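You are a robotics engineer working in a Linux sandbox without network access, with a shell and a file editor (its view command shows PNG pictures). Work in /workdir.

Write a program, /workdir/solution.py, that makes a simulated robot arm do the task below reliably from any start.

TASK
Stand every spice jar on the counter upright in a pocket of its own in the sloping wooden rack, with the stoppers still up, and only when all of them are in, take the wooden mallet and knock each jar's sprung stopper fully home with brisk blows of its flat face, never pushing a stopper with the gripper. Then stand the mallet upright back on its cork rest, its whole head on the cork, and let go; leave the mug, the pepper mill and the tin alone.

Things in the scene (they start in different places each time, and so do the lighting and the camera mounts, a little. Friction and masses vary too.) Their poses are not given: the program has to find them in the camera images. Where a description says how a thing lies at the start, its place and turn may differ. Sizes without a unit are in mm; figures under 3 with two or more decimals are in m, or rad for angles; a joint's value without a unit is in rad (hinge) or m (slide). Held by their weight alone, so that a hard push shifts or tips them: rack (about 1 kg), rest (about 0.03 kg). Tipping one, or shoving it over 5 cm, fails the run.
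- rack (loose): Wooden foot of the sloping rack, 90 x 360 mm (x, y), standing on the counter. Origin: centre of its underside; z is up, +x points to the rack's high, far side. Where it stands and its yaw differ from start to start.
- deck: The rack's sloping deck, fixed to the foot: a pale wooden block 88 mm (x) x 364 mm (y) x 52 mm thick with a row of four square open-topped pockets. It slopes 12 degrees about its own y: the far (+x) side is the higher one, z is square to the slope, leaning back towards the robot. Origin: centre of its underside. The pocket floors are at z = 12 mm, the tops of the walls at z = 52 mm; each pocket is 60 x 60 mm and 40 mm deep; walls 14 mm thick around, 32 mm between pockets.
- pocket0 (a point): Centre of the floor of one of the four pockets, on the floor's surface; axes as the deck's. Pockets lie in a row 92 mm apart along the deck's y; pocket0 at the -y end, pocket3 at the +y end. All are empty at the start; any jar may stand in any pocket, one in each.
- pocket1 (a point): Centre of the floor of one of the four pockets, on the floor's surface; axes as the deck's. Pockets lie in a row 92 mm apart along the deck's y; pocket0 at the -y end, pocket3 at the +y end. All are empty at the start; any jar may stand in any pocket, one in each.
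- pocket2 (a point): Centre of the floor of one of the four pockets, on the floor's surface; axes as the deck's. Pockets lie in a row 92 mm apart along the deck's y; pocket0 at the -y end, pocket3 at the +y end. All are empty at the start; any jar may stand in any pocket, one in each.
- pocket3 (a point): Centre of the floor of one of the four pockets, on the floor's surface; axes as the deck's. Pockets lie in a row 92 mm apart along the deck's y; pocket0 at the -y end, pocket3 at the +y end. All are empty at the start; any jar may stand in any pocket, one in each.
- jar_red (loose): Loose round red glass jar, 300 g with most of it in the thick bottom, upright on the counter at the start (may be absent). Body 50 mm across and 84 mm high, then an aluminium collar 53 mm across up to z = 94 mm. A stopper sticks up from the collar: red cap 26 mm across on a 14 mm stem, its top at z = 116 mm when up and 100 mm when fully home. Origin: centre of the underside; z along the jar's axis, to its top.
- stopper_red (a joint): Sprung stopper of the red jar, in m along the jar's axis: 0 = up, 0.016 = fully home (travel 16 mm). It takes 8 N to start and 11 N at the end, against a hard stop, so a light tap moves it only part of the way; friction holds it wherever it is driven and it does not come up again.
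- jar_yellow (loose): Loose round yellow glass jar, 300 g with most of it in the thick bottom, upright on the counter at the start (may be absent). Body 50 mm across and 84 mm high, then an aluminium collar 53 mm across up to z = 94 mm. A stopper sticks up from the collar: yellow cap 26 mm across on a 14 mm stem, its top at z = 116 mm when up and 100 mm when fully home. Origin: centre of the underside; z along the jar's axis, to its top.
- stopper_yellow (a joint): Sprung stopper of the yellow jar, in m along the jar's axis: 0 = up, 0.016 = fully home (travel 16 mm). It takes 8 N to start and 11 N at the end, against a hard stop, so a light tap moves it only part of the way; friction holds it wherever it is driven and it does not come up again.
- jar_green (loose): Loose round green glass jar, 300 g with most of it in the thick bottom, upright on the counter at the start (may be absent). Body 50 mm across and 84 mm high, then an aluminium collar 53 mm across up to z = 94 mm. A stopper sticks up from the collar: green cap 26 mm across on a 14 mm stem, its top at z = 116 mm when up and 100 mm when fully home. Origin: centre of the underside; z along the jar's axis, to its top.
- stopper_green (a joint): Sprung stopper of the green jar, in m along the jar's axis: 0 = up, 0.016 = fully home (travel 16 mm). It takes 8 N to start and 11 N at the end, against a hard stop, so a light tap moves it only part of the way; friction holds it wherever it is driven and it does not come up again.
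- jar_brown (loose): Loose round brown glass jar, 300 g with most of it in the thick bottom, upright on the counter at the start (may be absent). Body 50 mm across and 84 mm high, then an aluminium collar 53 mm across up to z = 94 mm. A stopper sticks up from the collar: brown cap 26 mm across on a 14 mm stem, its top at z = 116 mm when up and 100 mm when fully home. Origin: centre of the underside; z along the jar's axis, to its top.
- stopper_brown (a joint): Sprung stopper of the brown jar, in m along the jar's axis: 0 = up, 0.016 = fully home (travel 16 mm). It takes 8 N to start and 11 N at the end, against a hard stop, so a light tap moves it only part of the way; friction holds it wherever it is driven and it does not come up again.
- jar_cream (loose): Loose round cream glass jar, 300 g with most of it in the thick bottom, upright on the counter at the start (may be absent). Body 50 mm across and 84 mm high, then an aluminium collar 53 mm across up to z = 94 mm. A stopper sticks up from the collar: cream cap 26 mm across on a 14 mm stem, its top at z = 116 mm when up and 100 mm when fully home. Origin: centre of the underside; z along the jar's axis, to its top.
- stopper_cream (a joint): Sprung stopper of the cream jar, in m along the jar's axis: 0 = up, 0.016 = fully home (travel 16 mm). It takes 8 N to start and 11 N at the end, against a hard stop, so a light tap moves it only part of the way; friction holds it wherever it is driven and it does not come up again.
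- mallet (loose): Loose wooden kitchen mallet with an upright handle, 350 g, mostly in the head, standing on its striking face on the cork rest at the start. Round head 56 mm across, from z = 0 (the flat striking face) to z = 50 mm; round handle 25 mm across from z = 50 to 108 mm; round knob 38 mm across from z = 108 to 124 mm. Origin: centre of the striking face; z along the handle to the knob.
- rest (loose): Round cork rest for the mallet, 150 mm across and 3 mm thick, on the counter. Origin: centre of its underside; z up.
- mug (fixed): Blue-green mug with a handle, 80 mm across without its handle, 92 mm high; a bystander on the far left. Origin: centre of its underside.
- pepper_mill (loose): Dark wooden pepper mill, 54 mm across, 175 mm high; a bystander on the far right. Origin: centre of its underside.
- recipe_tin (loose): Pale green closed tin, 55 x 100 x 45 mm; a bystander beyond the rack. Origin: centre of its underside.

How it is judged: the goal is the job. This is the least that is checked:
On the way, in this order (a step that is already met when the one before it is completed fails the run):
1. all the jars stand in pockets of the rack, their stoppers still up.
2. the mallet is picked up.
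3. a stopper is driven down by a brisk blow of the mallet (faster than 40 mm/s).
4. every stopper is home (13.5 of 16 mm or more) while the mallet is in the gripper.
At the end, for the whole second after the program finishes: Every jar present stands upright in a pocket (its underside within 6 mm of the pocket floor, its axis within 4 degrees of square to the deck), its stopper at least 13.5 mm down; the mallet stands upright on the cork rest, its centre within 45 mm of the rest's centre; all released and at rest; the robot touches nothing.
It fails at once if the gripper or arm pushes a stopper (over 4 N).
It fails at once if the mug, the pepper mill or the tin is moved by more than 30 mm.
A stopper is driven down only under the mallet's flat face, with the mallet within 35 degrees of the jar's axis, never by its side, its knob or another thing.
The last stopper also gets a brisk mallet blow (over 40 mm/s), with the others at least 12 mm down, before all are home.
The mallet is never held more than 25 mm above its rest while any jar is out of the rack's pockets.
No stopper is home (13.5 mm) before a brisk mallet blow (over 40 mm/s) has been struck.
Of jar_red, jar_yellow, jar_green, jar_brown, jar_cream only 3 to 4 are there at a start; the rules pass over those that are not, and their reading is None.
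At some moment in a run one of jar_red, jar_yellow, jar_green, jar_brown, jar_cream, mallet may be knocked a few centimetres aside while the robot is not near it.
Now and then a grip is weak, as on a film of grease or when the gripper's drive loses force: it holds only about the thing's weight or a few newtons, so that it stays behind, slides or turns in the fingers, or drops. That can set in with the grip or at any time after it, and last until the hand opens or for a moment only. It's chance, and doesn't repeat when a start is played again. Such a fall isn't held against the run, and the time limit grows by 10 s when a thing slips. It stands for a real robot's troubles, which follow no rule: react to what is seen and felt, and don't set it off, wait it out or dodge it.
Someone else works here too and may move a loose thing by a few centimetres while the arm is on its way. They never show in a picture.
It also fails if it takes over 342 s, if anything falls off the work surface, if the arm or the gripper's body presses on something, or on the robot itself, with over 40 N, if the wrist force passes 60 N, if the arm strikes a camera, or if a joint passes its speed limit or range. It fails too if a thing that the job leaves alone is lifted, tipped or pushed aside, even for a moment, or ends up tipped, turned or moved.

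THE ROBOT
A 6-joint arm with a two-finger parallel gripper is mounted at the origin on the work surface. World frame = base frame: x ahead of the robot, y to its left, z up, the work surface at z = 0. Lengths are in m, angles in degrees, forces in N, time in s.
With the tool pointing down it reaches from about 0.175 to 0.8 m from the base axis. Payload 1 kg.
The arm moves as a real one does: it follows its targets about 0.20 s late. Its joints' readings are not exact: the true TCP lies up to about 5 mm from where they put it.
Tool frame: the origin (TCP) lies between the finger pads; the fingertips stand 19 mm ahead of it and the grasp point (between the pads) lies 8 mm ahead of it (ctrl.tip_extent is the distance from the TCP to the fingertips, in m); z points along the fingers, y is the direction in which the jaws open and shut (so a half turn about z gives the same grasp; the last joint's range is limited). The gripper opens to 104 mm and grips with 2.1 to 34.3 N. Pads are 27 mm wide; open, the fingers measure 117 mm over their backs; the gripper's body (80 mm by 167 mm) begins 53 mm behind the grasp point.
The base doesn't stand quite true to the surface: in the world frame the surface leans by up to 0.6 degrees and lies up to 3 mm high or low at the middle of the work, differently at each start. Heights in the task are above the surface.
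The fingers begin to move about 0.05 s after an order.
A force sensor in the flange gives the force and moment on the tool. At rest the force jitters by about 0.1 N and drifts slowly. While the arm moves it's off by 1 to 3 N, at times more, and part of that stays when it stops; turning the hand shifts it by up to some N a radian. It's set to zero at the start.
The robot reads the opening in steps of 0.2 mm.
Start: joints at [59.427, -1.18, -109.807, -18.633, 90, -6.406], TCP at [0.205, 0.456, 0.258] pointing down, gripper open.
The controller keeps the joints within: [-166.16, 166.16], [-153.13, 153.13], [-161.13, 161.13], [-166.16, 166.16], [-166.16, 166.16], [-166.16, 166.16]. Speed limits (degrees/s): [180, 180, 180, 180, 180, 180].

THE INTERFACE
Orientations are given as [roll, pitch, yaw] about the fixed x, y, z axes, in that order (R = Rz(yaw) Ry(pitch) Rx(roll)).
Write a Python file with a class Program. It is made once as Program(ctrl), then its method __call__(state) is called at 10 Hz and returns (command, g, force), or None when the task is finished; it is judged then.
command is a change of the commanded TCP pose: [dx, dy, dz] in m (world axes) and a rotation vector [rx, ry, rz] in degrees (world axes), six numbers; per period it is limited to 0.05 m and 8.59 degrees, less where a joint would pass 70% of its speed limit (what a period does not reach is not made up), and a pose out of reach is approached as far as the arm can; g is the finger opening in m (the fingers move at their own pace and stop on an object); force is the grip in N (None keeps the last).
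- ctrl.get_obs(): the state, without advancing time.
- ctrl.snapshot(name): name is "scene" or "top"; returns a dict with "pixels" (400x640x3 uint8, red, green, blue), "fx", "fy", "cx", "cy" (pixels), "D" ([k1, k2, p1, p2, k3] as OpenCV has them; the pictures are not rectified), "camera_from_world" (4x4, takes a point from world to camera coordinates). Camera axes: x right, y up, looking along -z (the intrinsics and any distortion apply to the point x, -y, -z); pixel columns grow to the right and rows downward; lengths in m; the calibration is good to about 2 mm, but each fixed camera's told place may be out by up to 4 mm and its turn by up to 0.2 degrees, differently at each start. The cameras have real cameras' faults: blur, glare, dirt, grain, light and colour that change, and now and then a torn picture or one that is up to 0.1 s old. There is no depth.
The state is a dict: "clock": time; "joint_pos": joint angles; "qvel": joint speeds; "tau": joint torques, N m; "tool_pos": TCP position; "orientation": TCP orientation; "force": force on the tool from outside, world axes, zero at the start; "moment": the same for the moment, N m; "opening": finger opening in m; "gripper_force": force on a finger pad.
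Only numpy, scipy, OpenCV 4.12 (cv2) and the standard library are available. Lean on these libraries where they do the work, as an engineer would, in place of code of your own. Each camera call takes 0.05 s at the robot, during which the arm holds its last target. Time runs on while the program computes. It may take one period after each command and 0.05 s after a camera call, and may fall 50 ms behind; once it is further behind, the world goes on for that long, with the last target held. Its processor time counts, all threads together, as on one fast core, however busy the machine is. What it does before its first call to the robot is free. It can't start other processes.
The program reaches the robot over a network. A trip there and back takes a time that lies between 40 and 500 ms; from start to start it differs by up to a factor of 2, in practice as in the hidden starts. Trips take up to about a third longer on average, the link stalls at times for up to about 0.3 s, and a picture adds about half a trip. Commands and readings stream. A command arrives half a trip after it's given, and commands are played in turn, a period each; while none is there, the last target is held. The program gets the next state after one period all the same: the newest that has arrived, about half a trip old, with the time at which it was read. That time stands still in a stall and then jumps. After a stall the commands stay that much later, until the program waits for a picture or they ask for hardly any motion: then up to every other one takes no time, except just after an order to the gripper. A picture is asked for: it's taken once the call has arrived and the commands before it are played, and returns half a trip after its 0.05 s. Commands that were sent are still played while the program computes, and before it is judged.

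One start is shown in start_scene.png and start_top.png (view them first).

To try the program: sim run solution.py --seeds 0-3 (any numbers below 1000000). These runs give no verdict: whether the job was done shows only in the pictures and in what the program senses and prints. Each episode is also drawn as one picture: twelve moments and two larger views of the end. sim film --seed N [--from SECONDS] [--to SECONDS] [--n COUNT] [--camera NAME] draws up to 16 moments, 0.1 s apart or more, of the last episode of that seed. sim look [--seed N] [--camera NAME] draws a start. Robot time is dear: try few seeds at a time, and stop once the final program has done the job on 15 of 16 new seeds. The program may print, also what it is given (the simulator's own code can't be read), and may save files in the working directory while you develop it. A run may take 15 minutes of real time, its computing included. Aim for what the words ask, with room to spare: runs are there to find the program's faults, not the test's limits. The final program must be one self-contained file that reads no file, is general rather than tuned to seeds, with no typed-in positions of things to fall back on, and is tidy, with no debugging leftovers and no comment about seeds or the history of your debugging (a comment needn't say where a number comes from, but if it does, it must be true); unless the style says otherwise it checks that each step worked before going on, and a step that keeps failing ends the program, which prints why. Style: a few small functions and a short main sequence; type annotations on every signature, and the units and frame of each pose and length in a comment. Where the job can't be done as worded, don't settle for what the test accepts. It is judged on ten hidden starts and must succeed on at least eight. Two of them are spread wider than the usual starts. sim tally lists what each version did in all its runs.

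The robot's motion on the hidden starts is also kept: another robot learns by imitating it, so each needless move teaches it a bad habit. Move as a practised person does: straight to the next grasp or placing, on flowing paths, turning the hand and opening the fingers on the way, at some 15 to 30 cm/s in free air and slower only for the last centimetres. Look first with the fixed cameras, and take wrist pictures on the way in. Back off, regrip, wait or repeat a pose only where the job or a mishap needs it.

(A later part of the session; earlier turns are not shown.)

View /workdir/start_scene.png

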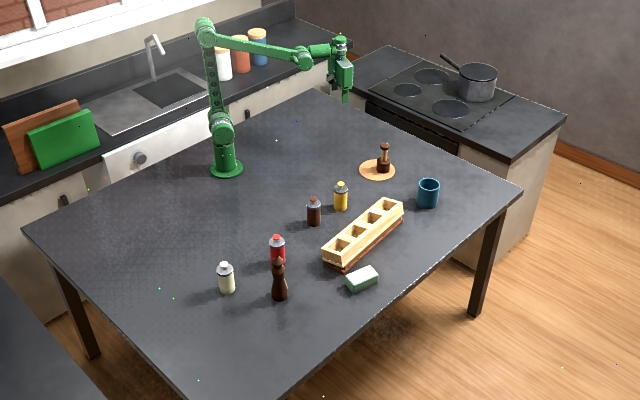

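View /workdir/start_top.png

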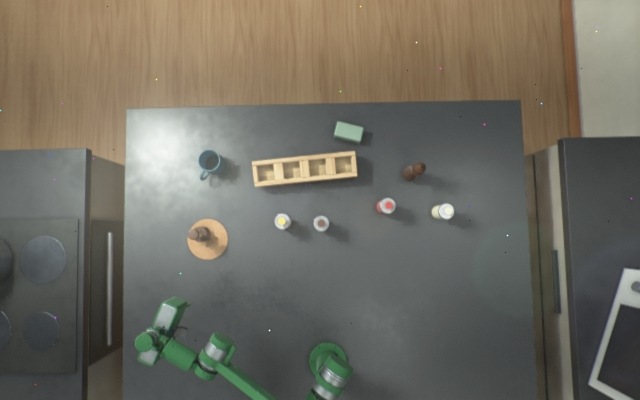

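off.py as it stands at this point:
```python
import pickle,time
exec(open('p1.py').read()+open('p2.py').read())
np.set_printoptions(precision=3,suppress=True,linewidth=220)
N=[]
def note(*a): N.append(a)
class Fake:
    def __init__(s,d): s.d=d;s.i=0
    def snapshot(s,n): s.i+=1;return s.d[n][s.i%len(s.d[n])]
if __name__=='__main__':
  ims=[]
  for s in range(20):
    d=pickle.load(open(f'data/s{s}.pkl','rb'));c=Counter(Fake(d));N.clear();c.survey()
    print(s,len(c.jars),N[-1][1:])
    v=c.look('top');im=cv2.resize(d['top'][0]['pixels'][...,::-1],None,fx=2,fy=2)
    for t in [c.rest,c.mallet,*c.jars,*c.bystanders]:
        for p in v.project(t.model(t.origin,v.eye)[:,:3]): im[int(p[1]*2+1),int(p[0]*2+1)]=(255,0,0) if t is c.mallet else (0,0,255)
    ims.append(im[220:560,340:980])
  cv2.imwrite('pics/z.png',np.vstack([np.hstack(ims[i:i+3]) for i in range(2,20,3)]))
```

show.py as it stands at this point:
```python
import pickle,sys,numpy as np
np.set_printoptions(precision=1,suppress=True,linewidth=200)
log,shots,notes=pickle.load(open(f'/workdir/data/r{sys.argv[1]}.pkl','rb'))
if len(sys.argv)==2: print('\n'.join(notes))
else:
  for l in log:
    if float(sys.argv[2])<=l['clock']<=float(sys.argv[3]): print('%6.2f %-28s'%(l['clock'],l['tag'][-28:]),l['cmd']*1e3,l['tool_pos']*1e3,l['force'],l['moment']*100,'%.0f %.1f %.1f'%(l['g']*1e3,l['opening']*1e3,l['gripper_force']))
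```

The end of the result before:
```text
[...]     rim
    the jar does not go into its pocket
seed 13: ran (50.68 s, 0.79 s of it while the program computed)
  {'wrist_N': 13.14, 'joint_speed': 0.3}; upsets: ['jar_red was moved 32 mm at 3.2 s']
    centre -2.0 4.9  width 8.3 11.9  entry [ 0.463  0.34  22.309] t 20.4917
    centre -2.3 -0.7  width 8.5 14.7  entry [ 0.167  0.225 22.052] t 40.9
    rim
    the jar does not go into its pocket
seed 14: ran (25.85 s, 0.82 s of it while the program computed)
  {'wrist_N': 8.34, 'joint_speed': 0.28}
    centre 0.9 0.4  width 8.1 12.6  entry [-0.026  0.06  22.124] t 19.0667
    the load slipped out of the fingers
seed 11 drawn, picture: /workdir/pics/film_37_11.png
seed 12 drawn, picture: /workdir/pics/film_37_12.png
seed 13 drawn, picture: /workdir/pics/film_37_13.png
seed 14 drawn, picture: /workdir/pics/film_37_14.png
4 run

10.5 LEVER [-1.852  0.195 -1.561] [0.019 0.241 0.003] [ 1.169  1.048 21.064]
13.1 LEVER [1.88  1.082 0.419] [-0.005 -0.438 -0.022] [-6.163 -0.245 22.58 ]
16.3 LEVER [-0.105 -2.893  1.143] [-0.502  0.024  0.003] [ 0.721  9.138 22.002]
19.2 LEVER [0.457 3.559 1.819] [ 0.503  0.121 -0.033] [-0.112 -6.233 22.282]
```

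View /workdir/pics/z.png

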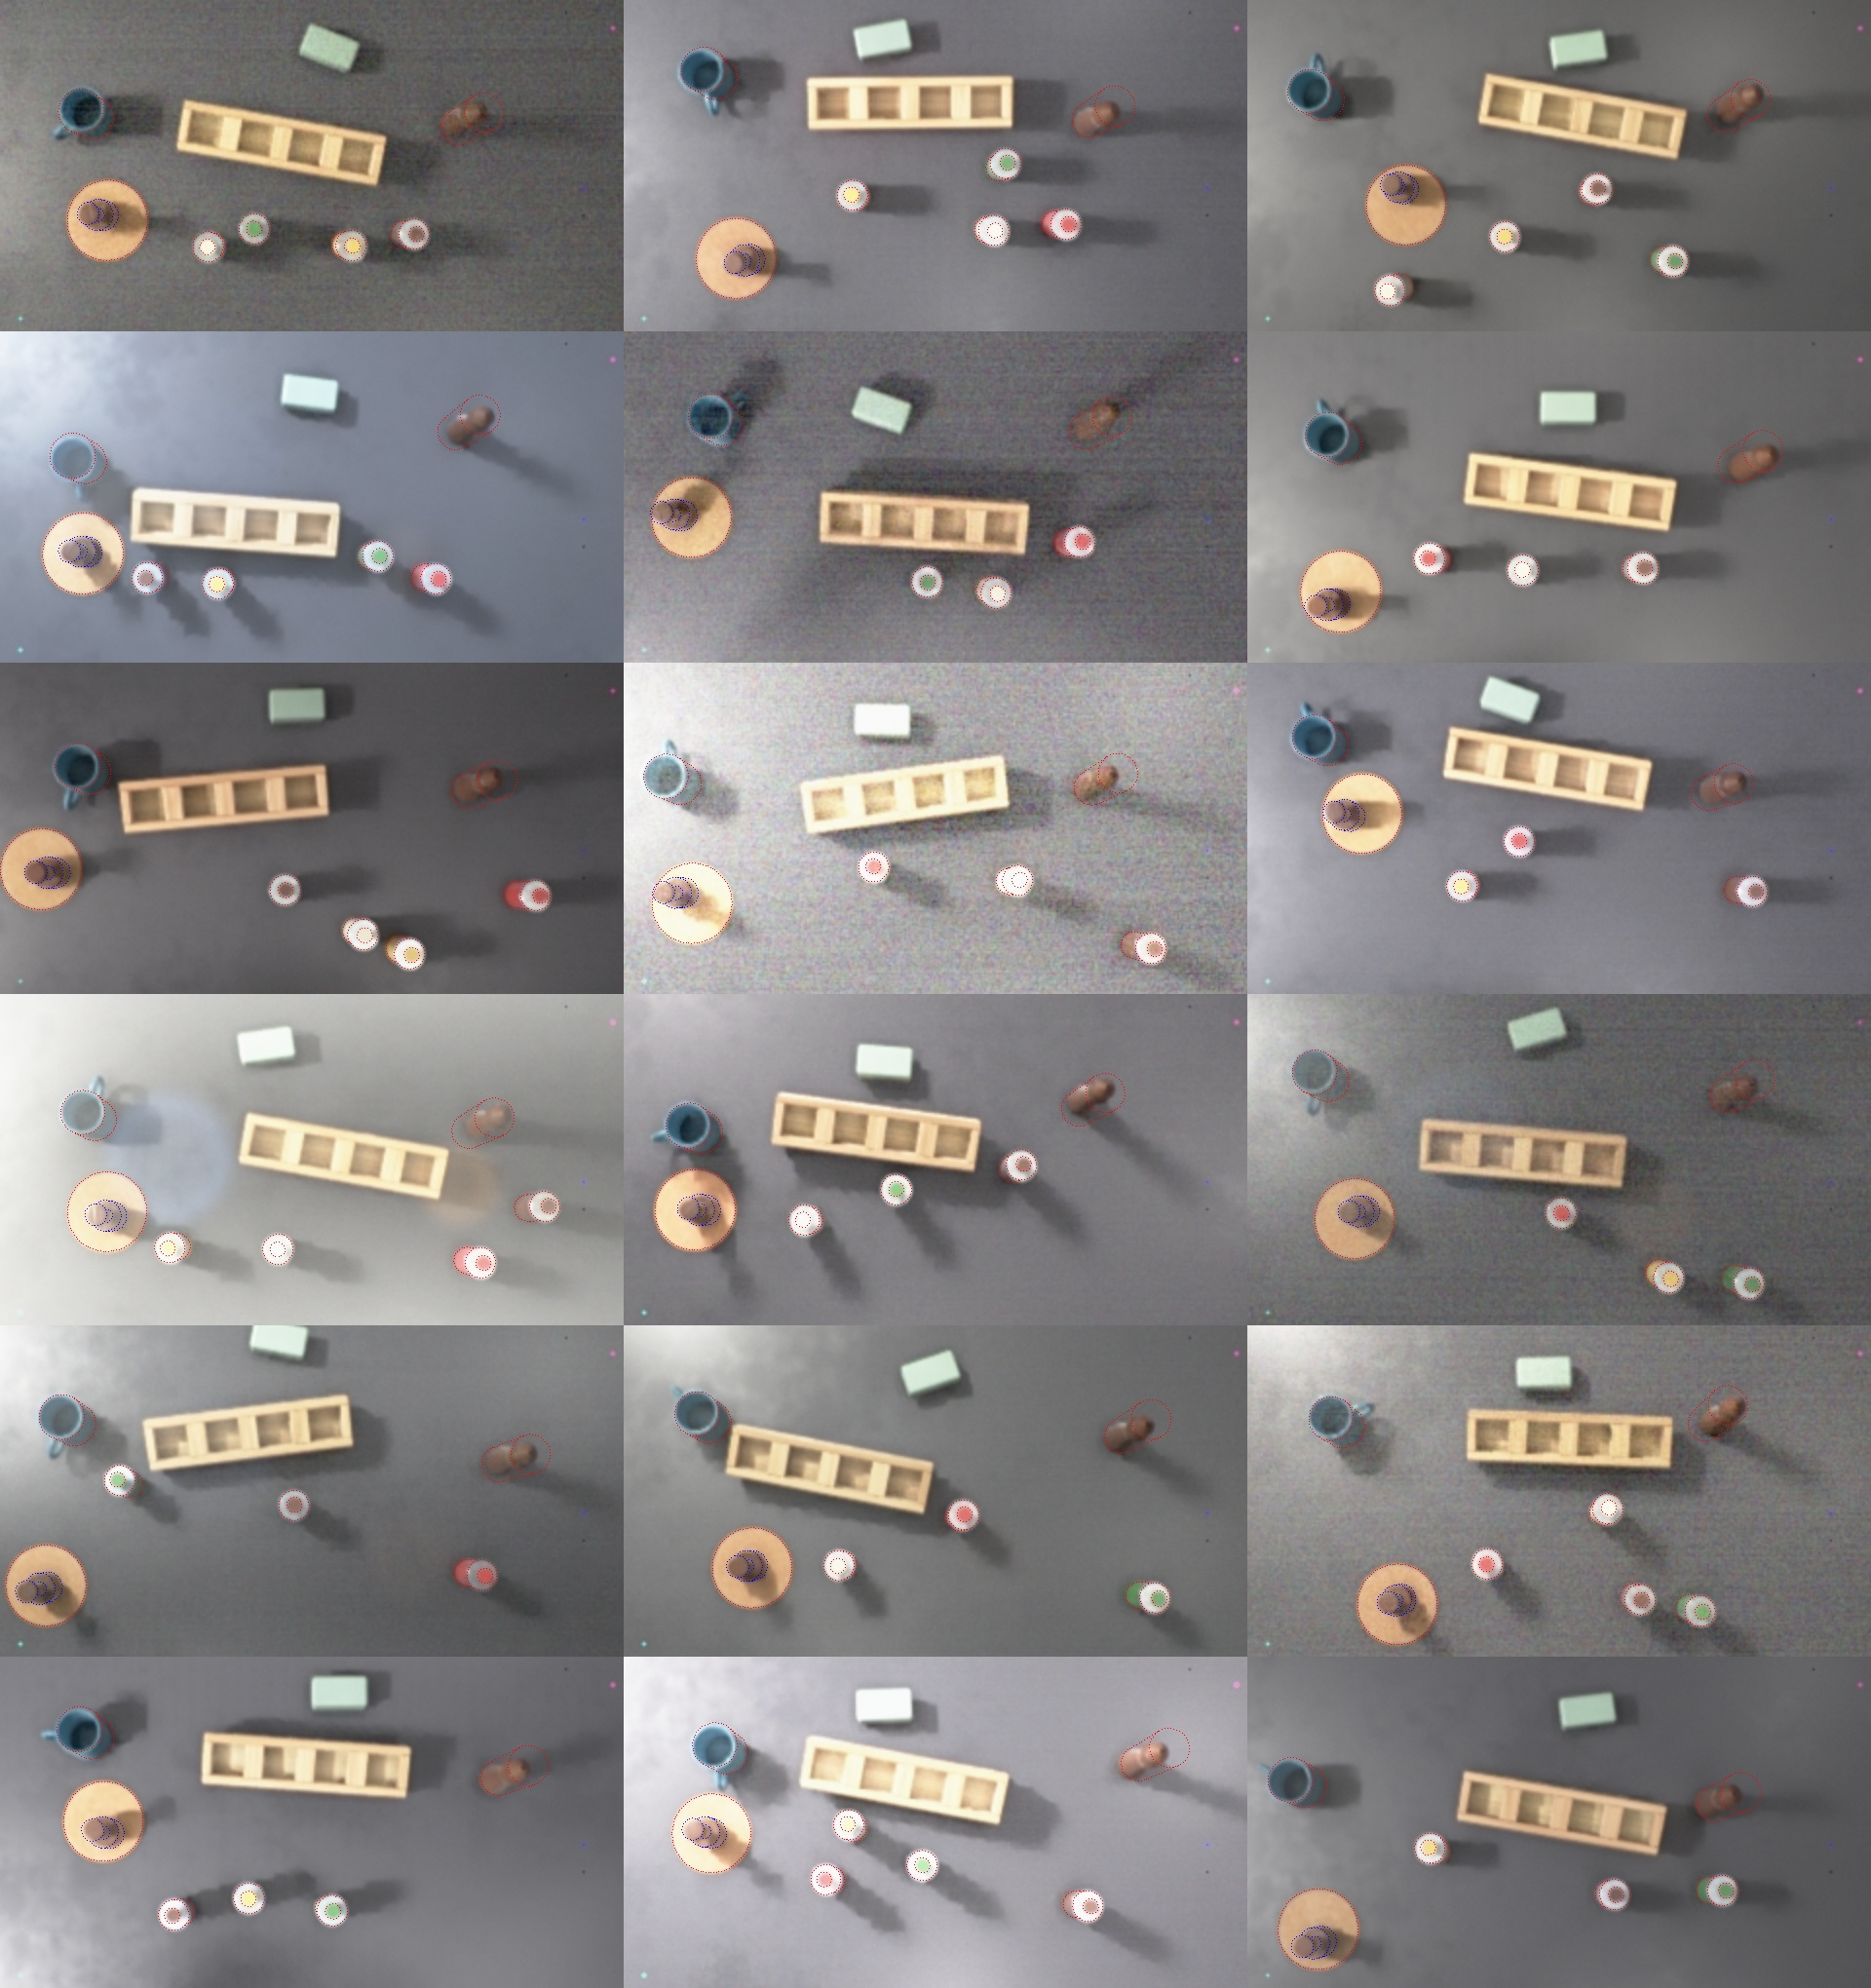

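```bash
cd /workdir; cat > t6.py <<'E'
from off import *
ims=[]
for s in (11,12,13,14):
    log,shots,notes=pickle.load(open(f'data/r{s}.pkl','rb'))
    d={'top':[x[1] for x in shots[:3]],'scene':[shots[3][1]]};c=Counter(Fake(d));c.survey();D=deck_axes(c.yaw)
    for i,(n,x,st) in enumerate(shots):
        if n=='scene' and i>5 and st['opening']<.06:
            top=View(shots[i-1][1],np.zeros(2));sc=View(x,c.shifts['scene'])
            R=Rotation.from_euler('xyz',st['orientation'],degrees=True).as_matrix()
            h=fit_hand(top,st['tool_pos'],R);b=h+R[:,2]*.091
            k=min(range(4),key=lambda k:np.linalg.norm(c.floor(k)-b))
            o,yw=fit_rack(top,c.deck,c.yaw,(.012,.012),.05);o2,yw2=fit_rack(sc,c.deck,c.yaw,(.012,.012),.05)
            m=stack_model(((.025,0,.07),),-R[:,2])
            m2=lambda a,e:(lambda E:E[(E[:,:3]-a)@D[:,2]<.055])(m(a,e))
            j=refine([sc],m2,b,.012)
            print(s,round(st['clock'],1),k,'tilt',np.degrees(-R[:,2]@D)[:2].round(2),'hand',((b-c.floor(k))@D*1e3).round(1),'jar',((j-c.floor(k))@D*1e3).round(1),round(quality([sc],m2,j),2),'rack top',((o-c.deck)*1e3).round(1),np.degrees(yw-c.yaw).round(2),'sc',((o2-c.deck)*1e3).round(1),np.degrees(yw2-c.yaw).round(2))
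            im=cv2.resize(x['pixels'][...,::-1],None,fx=8,fy=8,interpolation=cv2.INTER_CUBIC)
            for E in(m2(b,sc.eye),rack_model(c.yaw)(c.deck,sc.eye)):
              for p in sc.project(E[:,:3]): cv2.circle(im,tuple(((p+.5)*8).astype(int)),1,(255,0,0),-1)
            u=(sc.project(b+.03*UP)*8).astype(int);ims.append(im[u[1]-240:u[1]+240,u[0]-190:u[0]+190])
    print(*[n for n in notes if 'locate' in n or 'offset' in n],sep='\n')
while len(ims)%5: ims.append(ims[0]*0)
cv2.imwrite('pics/z.png',np.vstack([np.hstack(ims[i:i+5]) for i in range(0,len(ims),5)]))
E
python3 t6.py; python3 show.py 14 21 26 | cut -c1-7,20-
```

View /workdir/pics/z.png

```text
11 7.2 3 tilt [ 0.01 -0.03] hand [-0.   3.5 58.5] jar [ 1.1  1.  58.3] 0.6 rack top [0.5 0.  0. ] 0.0 sc [0. 0. 0.] 0.0
11 26.1 2 tilt [ 0.02 -0.03] hand [-0.6 -1.1 57.1] jar [-2.5  2.3 57.5] 0.71 rack top [ 2. -1.  0.] -0.75 sc [ 2.  -0.5  0. ] -1.0
11 45.8 1 tilt [0.01 0.24] hand [ 4.9 12.  56.1] jar [ 0.6  0.7 57. ] 0.66 rack top [ 2.5 -0.5  0. ] -1.0 sc [ 2.5 -0.5  0. ] -1.25
0.0 locate True [-5.2 -2.   0. ] [-5.192 -1.989  0.024]
4.8 locate True [-4.8 -1.6  0. ] [-0.064  1.742  1.659]
5.1 offset [-1.7    0.    91.659]
6.9 locate True [-4.  -0.4  0. ] [ 0.572  1.538 -0.172]
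23.9 locate True [-3.6 -1.2  0. ] [ 0.664 -1.245  0.142]
24.1 offset [ 1.1   -0.    90.142]
25.7 locate True [-3.6 -1.2  0. ] [-0.365  0.251 -0.26 ]
43.3 locate True [-4.  -3.2  0. ] [ 0.123 -2.421  0.464]
43.5 offset [ 2.348 -0.    90.464]
45.4 locate True [10.8 10.   0. ] [14.259 12.242 -0.256]
12 7.4 3 tilt [ 0.01 -0.01] hand [-3.3  2.  58.5] jar [-2.6  1.7 58.3] 0.73 rack top [ 0.  -0.5  0. ] 0.25 sc [0. 0. 0.] -0.25
12 27.4 1 tilt [ 0.07 -0.04] hand [-1.1 -0.9 56.9] jar [-0.5  1.8 56.8] 0.57 rack top [1.5 0.  0. ] -0.75 sc [1.5 0.  0. ] -1.25
0.0 locate True [2.4 0.8 0. ] [2.409 0.811 0.043]
5.1 locate True [4.8 2.4 0. ] [1.88  2.993 1.006]
5.4 offset [-3.212 -0.    91.006]
7.0 locate True [2.  1.6 0. ] [-3.211 -0.828 -0.258]
24.8 locate True [0.8 2.4 0. ] [-0.773  0.249  0.308]
25.1 offset [ 0.734  0.    90.308]
27.1 locate True [0.8 1.6 0. ] [-1.144  0.032 -0.997]
13 8.4 2 tilt [ 0.03 -0.  ] hand [ 0.4  0.1 58.2] jar [ 3.8 -4.9 57.5] 0.61 rack top [0.5 0.5 0. ] 0.0 sc [0. 0. 0.] 0.0
13 28.3 1 tilt [ 0.01 -0.  ] hand [-0.4  1.  57.4] jar [-1.1  4.9 57.5] 0.79 rack top [6.5 0.  0. ] -0.75 sc [6.  0.5 0. ] -1.0
13 48.3 0 tilt [0.02 0.21] hand [ 4.3 -1.2 56.1] jar [ 5.4  3.9 55.8] 0.69 rack top [9.5 0.  0. ] 0.0 sc [8.5 0.  0. ] -0.25
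0.0 locate True [2.4 0.8 0. ] [2.408 0.81  0.02 ]
5.7 locate True [1.6 0.8 0. ] [1.012 0.273 1.843]
6.0 offset [-1.047 -0.    91.843]
8.1 locate True [2.4 0.4 0. ] [ 0.285 -0.81  -0.642]
25.6 locate True [ 2.  -0.4  0. ] [ 0.096 -0.478  0.584]
25.8 offset [ 0.466 -0.    90.584]
27.9 locate True [2.4 1.2 0. ] [ 0.133  1.372 -0.287]
45.7 locate True [ 1.6 -1.2  0. ] [-0.703 -2.368  0.326]
45.9 offset [ 2.43   0.    90.326]
48.0 locate True [1.6 0.  0. ] [-0.366  0.716 -0.296]
14 7.0 3 tilt [ 0.02 -0.04] hand [-1.5  2.6 58.8] jar [-3.4  3.2 59.2] 0.52 rack top [0. 0. 0.] 0.0 sc [ 0.  -0.5  0. ] -0.25
0.0 locate True [-4.   2.4  0. ] [-3.992  2.412  0.023]
4.8 locate True [0.  5.6 0. ] [3.33  4.724 1.827]
5.1 offset [-4.18  -0.    91.827]
6.6 locate True [-1.2  4.   0. ] [-1.21  -1.69  -0.401]
23.6 locate True [-2.8  2.   0. ] [-1.494 -2.146  0.266]
23.9 offset [ 1.902  0.    90.266]
 21.07 over/travel/move [602.9 156.  196.3] [630.7 204.4 148.3] [ 0.4  0.8 -0.4] [-0.1  8.7 -1.7] 82 82.0 0.0
 21.17 over/travel/move [593.2 130.  194.5] [625.5 201.5 166. ] [-0.4  0.2 -1.6] [0.1 8.7 1.6] 82 82.0 0.0
 21.26 over/travel/move [583.5 104.1 191. ] [619.4 193.4 180.2] [-0.6  0.9 -0.6] [ 1.6  8.4 -0.7] 82 82.0 0.0
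 21.37 over/travel/move [574.   78.3 185.9] [611.1 175.5 190.8] [0.1 0.5 0.4] [1.4 8.6 1.5] 82 82.0 0.0
 21.47 over/travel/move [564.4  52.7 179.9] [602.4 153.6 194.4] [ 0.1  1.  -0.1] [ 0.2  9.  -0.6] 82 82.0 0.0
 21.57 over/travel/move [554.9  27.  174. ] [593.3 129.1 193.8] [ 0.4 -0.1 -1.8] [ 0.1  6.6 -1.2] 82 82.0 0.0
 21.68 over/travel/move [546.9   5.6 169. ] [583.1 101.5 190.3] [0.4 0.2 1. ] [-0.   8.4 -0.2] 82 82.0 0.0
 21.77 over/travel/move [541.6  -8.6 165.7] [574.5  77.6 185.9] [ 0.8  1.9 -0.3] [ 0.9  4.3 -1.3] 82 82.0 0.0
 21.87 over/travel/move [539.2 -15.1 164.2] [565.2  51.3 180.4] [ 0.7  0.5 -1.4] [-0.1  3.6 -0.2] 82 82.0 0.0
 21.98 over/travel/move [538.9 -16.  164. ] [555.7  24.5 174.7] [ 1.4  0.7 -0.1] [-2.2  4.7 -1.2] 82 82.0 0.0
 22.07 sp/move          [538.9 -16.  160.8] [549.    7.2 170.6] [ 0.8 -0.3 -1.1] [-0.8  2.1 -1.2] 82 82.0 0.0
 22.37 sp/move          [538.9 -16.  152.8] [539.8 -14.4 164.8] [0.6 0.3 0.3] [-1.8  1.5 -0.6] 82 82.0 0.0
 22.47 sp/move          [538.9 -16.  140. ] [539.3 -15.  164.3] [ 0.1  0.7 -0.6] [ 0.3  1.  -0.5] 82 82.0 0.0
 22.57 sp/move          [538.9 -16.  124. ] [539.3 -15.4 163.4] [0.4 0.6 0.3] [-0.6 -0.8 -1.3] 82 82.0 0.0
 22.67 sp/move          [538.9 -16.  109. ] [539.4 -15.7 158. ] [0.9 0.3 0.3] [-0.7  2.4 -0.5] 82 82.0 0.0
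 22.77 sp/move          [538.9 -16.   97.7] [539.3 -15.9 148. ] [0.6 0.4 0.1] [-0.5  0.7  0.2] 82 82.0 0.0
 22.87 sp/move          [538.9 -16.   91.2] [539.2 -15.9 135.1] [ 0.   0.5 -0.2] [-0.7  2.8 -1.1] 82 82.0 0.0
 22.97 sp/move          [538.9 -16.   89. ] [539.  -15.9 121.5] [ 0.4  1.4 -0.4] [-0.4  2.  -1.6] 82 82.0 0.0
 23.07 sp/settle        [538.9 -16.   89. ] [538.9 -15.9 109.3] [-0.3 -0.1 -1. ] [1.  0.1 1.2] 82 82.0 0.0
 23.17 sp/settle        [538.9 -16.   89. ] [538.7 -15.9  99.6] [ 0.7  0.7 -0.2] [-1.1  3.1 -0.3] 82 82.0 0.0
 23.27 sp/settle        [538.9 -16.   89. ] [538.8 -16.   93.7] [-0.2 -0.  -0.1] [-1.1  1.7 -0.4] 82 82.0 0.0
 23.37 sp/settle        [538.9 -16.   89. ] [538.9 -16.1  91. ] [0.4 0.2 0.2] [ 1.1  1.3 -0. ] 82 82.0 0.0
 23.47 sp/close_on/wait [538.9 -16.   89. ] [539.  -16.1  90. ] [ 0.1  0.1 -0.2] [-1.4  1.   0.1] 44 82.0 0.0
 23.57 sp/close_on/wait [539.  -16.1  89.3] [539.  -16.1  89.6] [0.6 0.6 0. ] [ 0.8  1.1 -0.6] 44 82.0 0.0
 23.85 vel/move         [539.  -16.1  92.5] [539.  -16.2  89.3] [-0.   0.2  0.2] [ 0.3  5.5 -0.1] 44 52.2 34.0
 23.95 vel/move         [539.3 -16.  100.7] [539.  -16.2  89.3] [-0.6  0.1  0.6] [ 1.4 12.1 -0.6] 44 52.2 34.0
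 24.06 vel/move         [542.4 -15.1 115.5] [539.  -16.2  89.3] [-0.3  0.   0.5] [ 0.5 10.2  0.2] 44 52.6 12.7
 24.16 vel/move         [549.5 -13.  136. ] [538.  -16.   89.4] [-0.2 -0.1 -2.5] [-0.6 -5.6 -0.6] 44 52.6 12.5
 24.26 vel/move         [561.8  -9.3 156.3] [537.2 -15.9  93.4] [-0.3  0.3 -2.4] [ 1.7  7.3 -0.7] 44 52.6 12.5
 24.36 vel/move         [579.9  -3.9 171.8] [539.2 -16.6 103.8] [-1.6 -0.1 -1.9] [-4.8  8.8 -3.8] 44 52.4 12.5
 24.46                  [579.9  -3.9 171.8] [545.4 -15.2 120.6] [-0.5  1.3 -0.2] [-0.1  1.2 -1.2] 44 45.7 0.0
```

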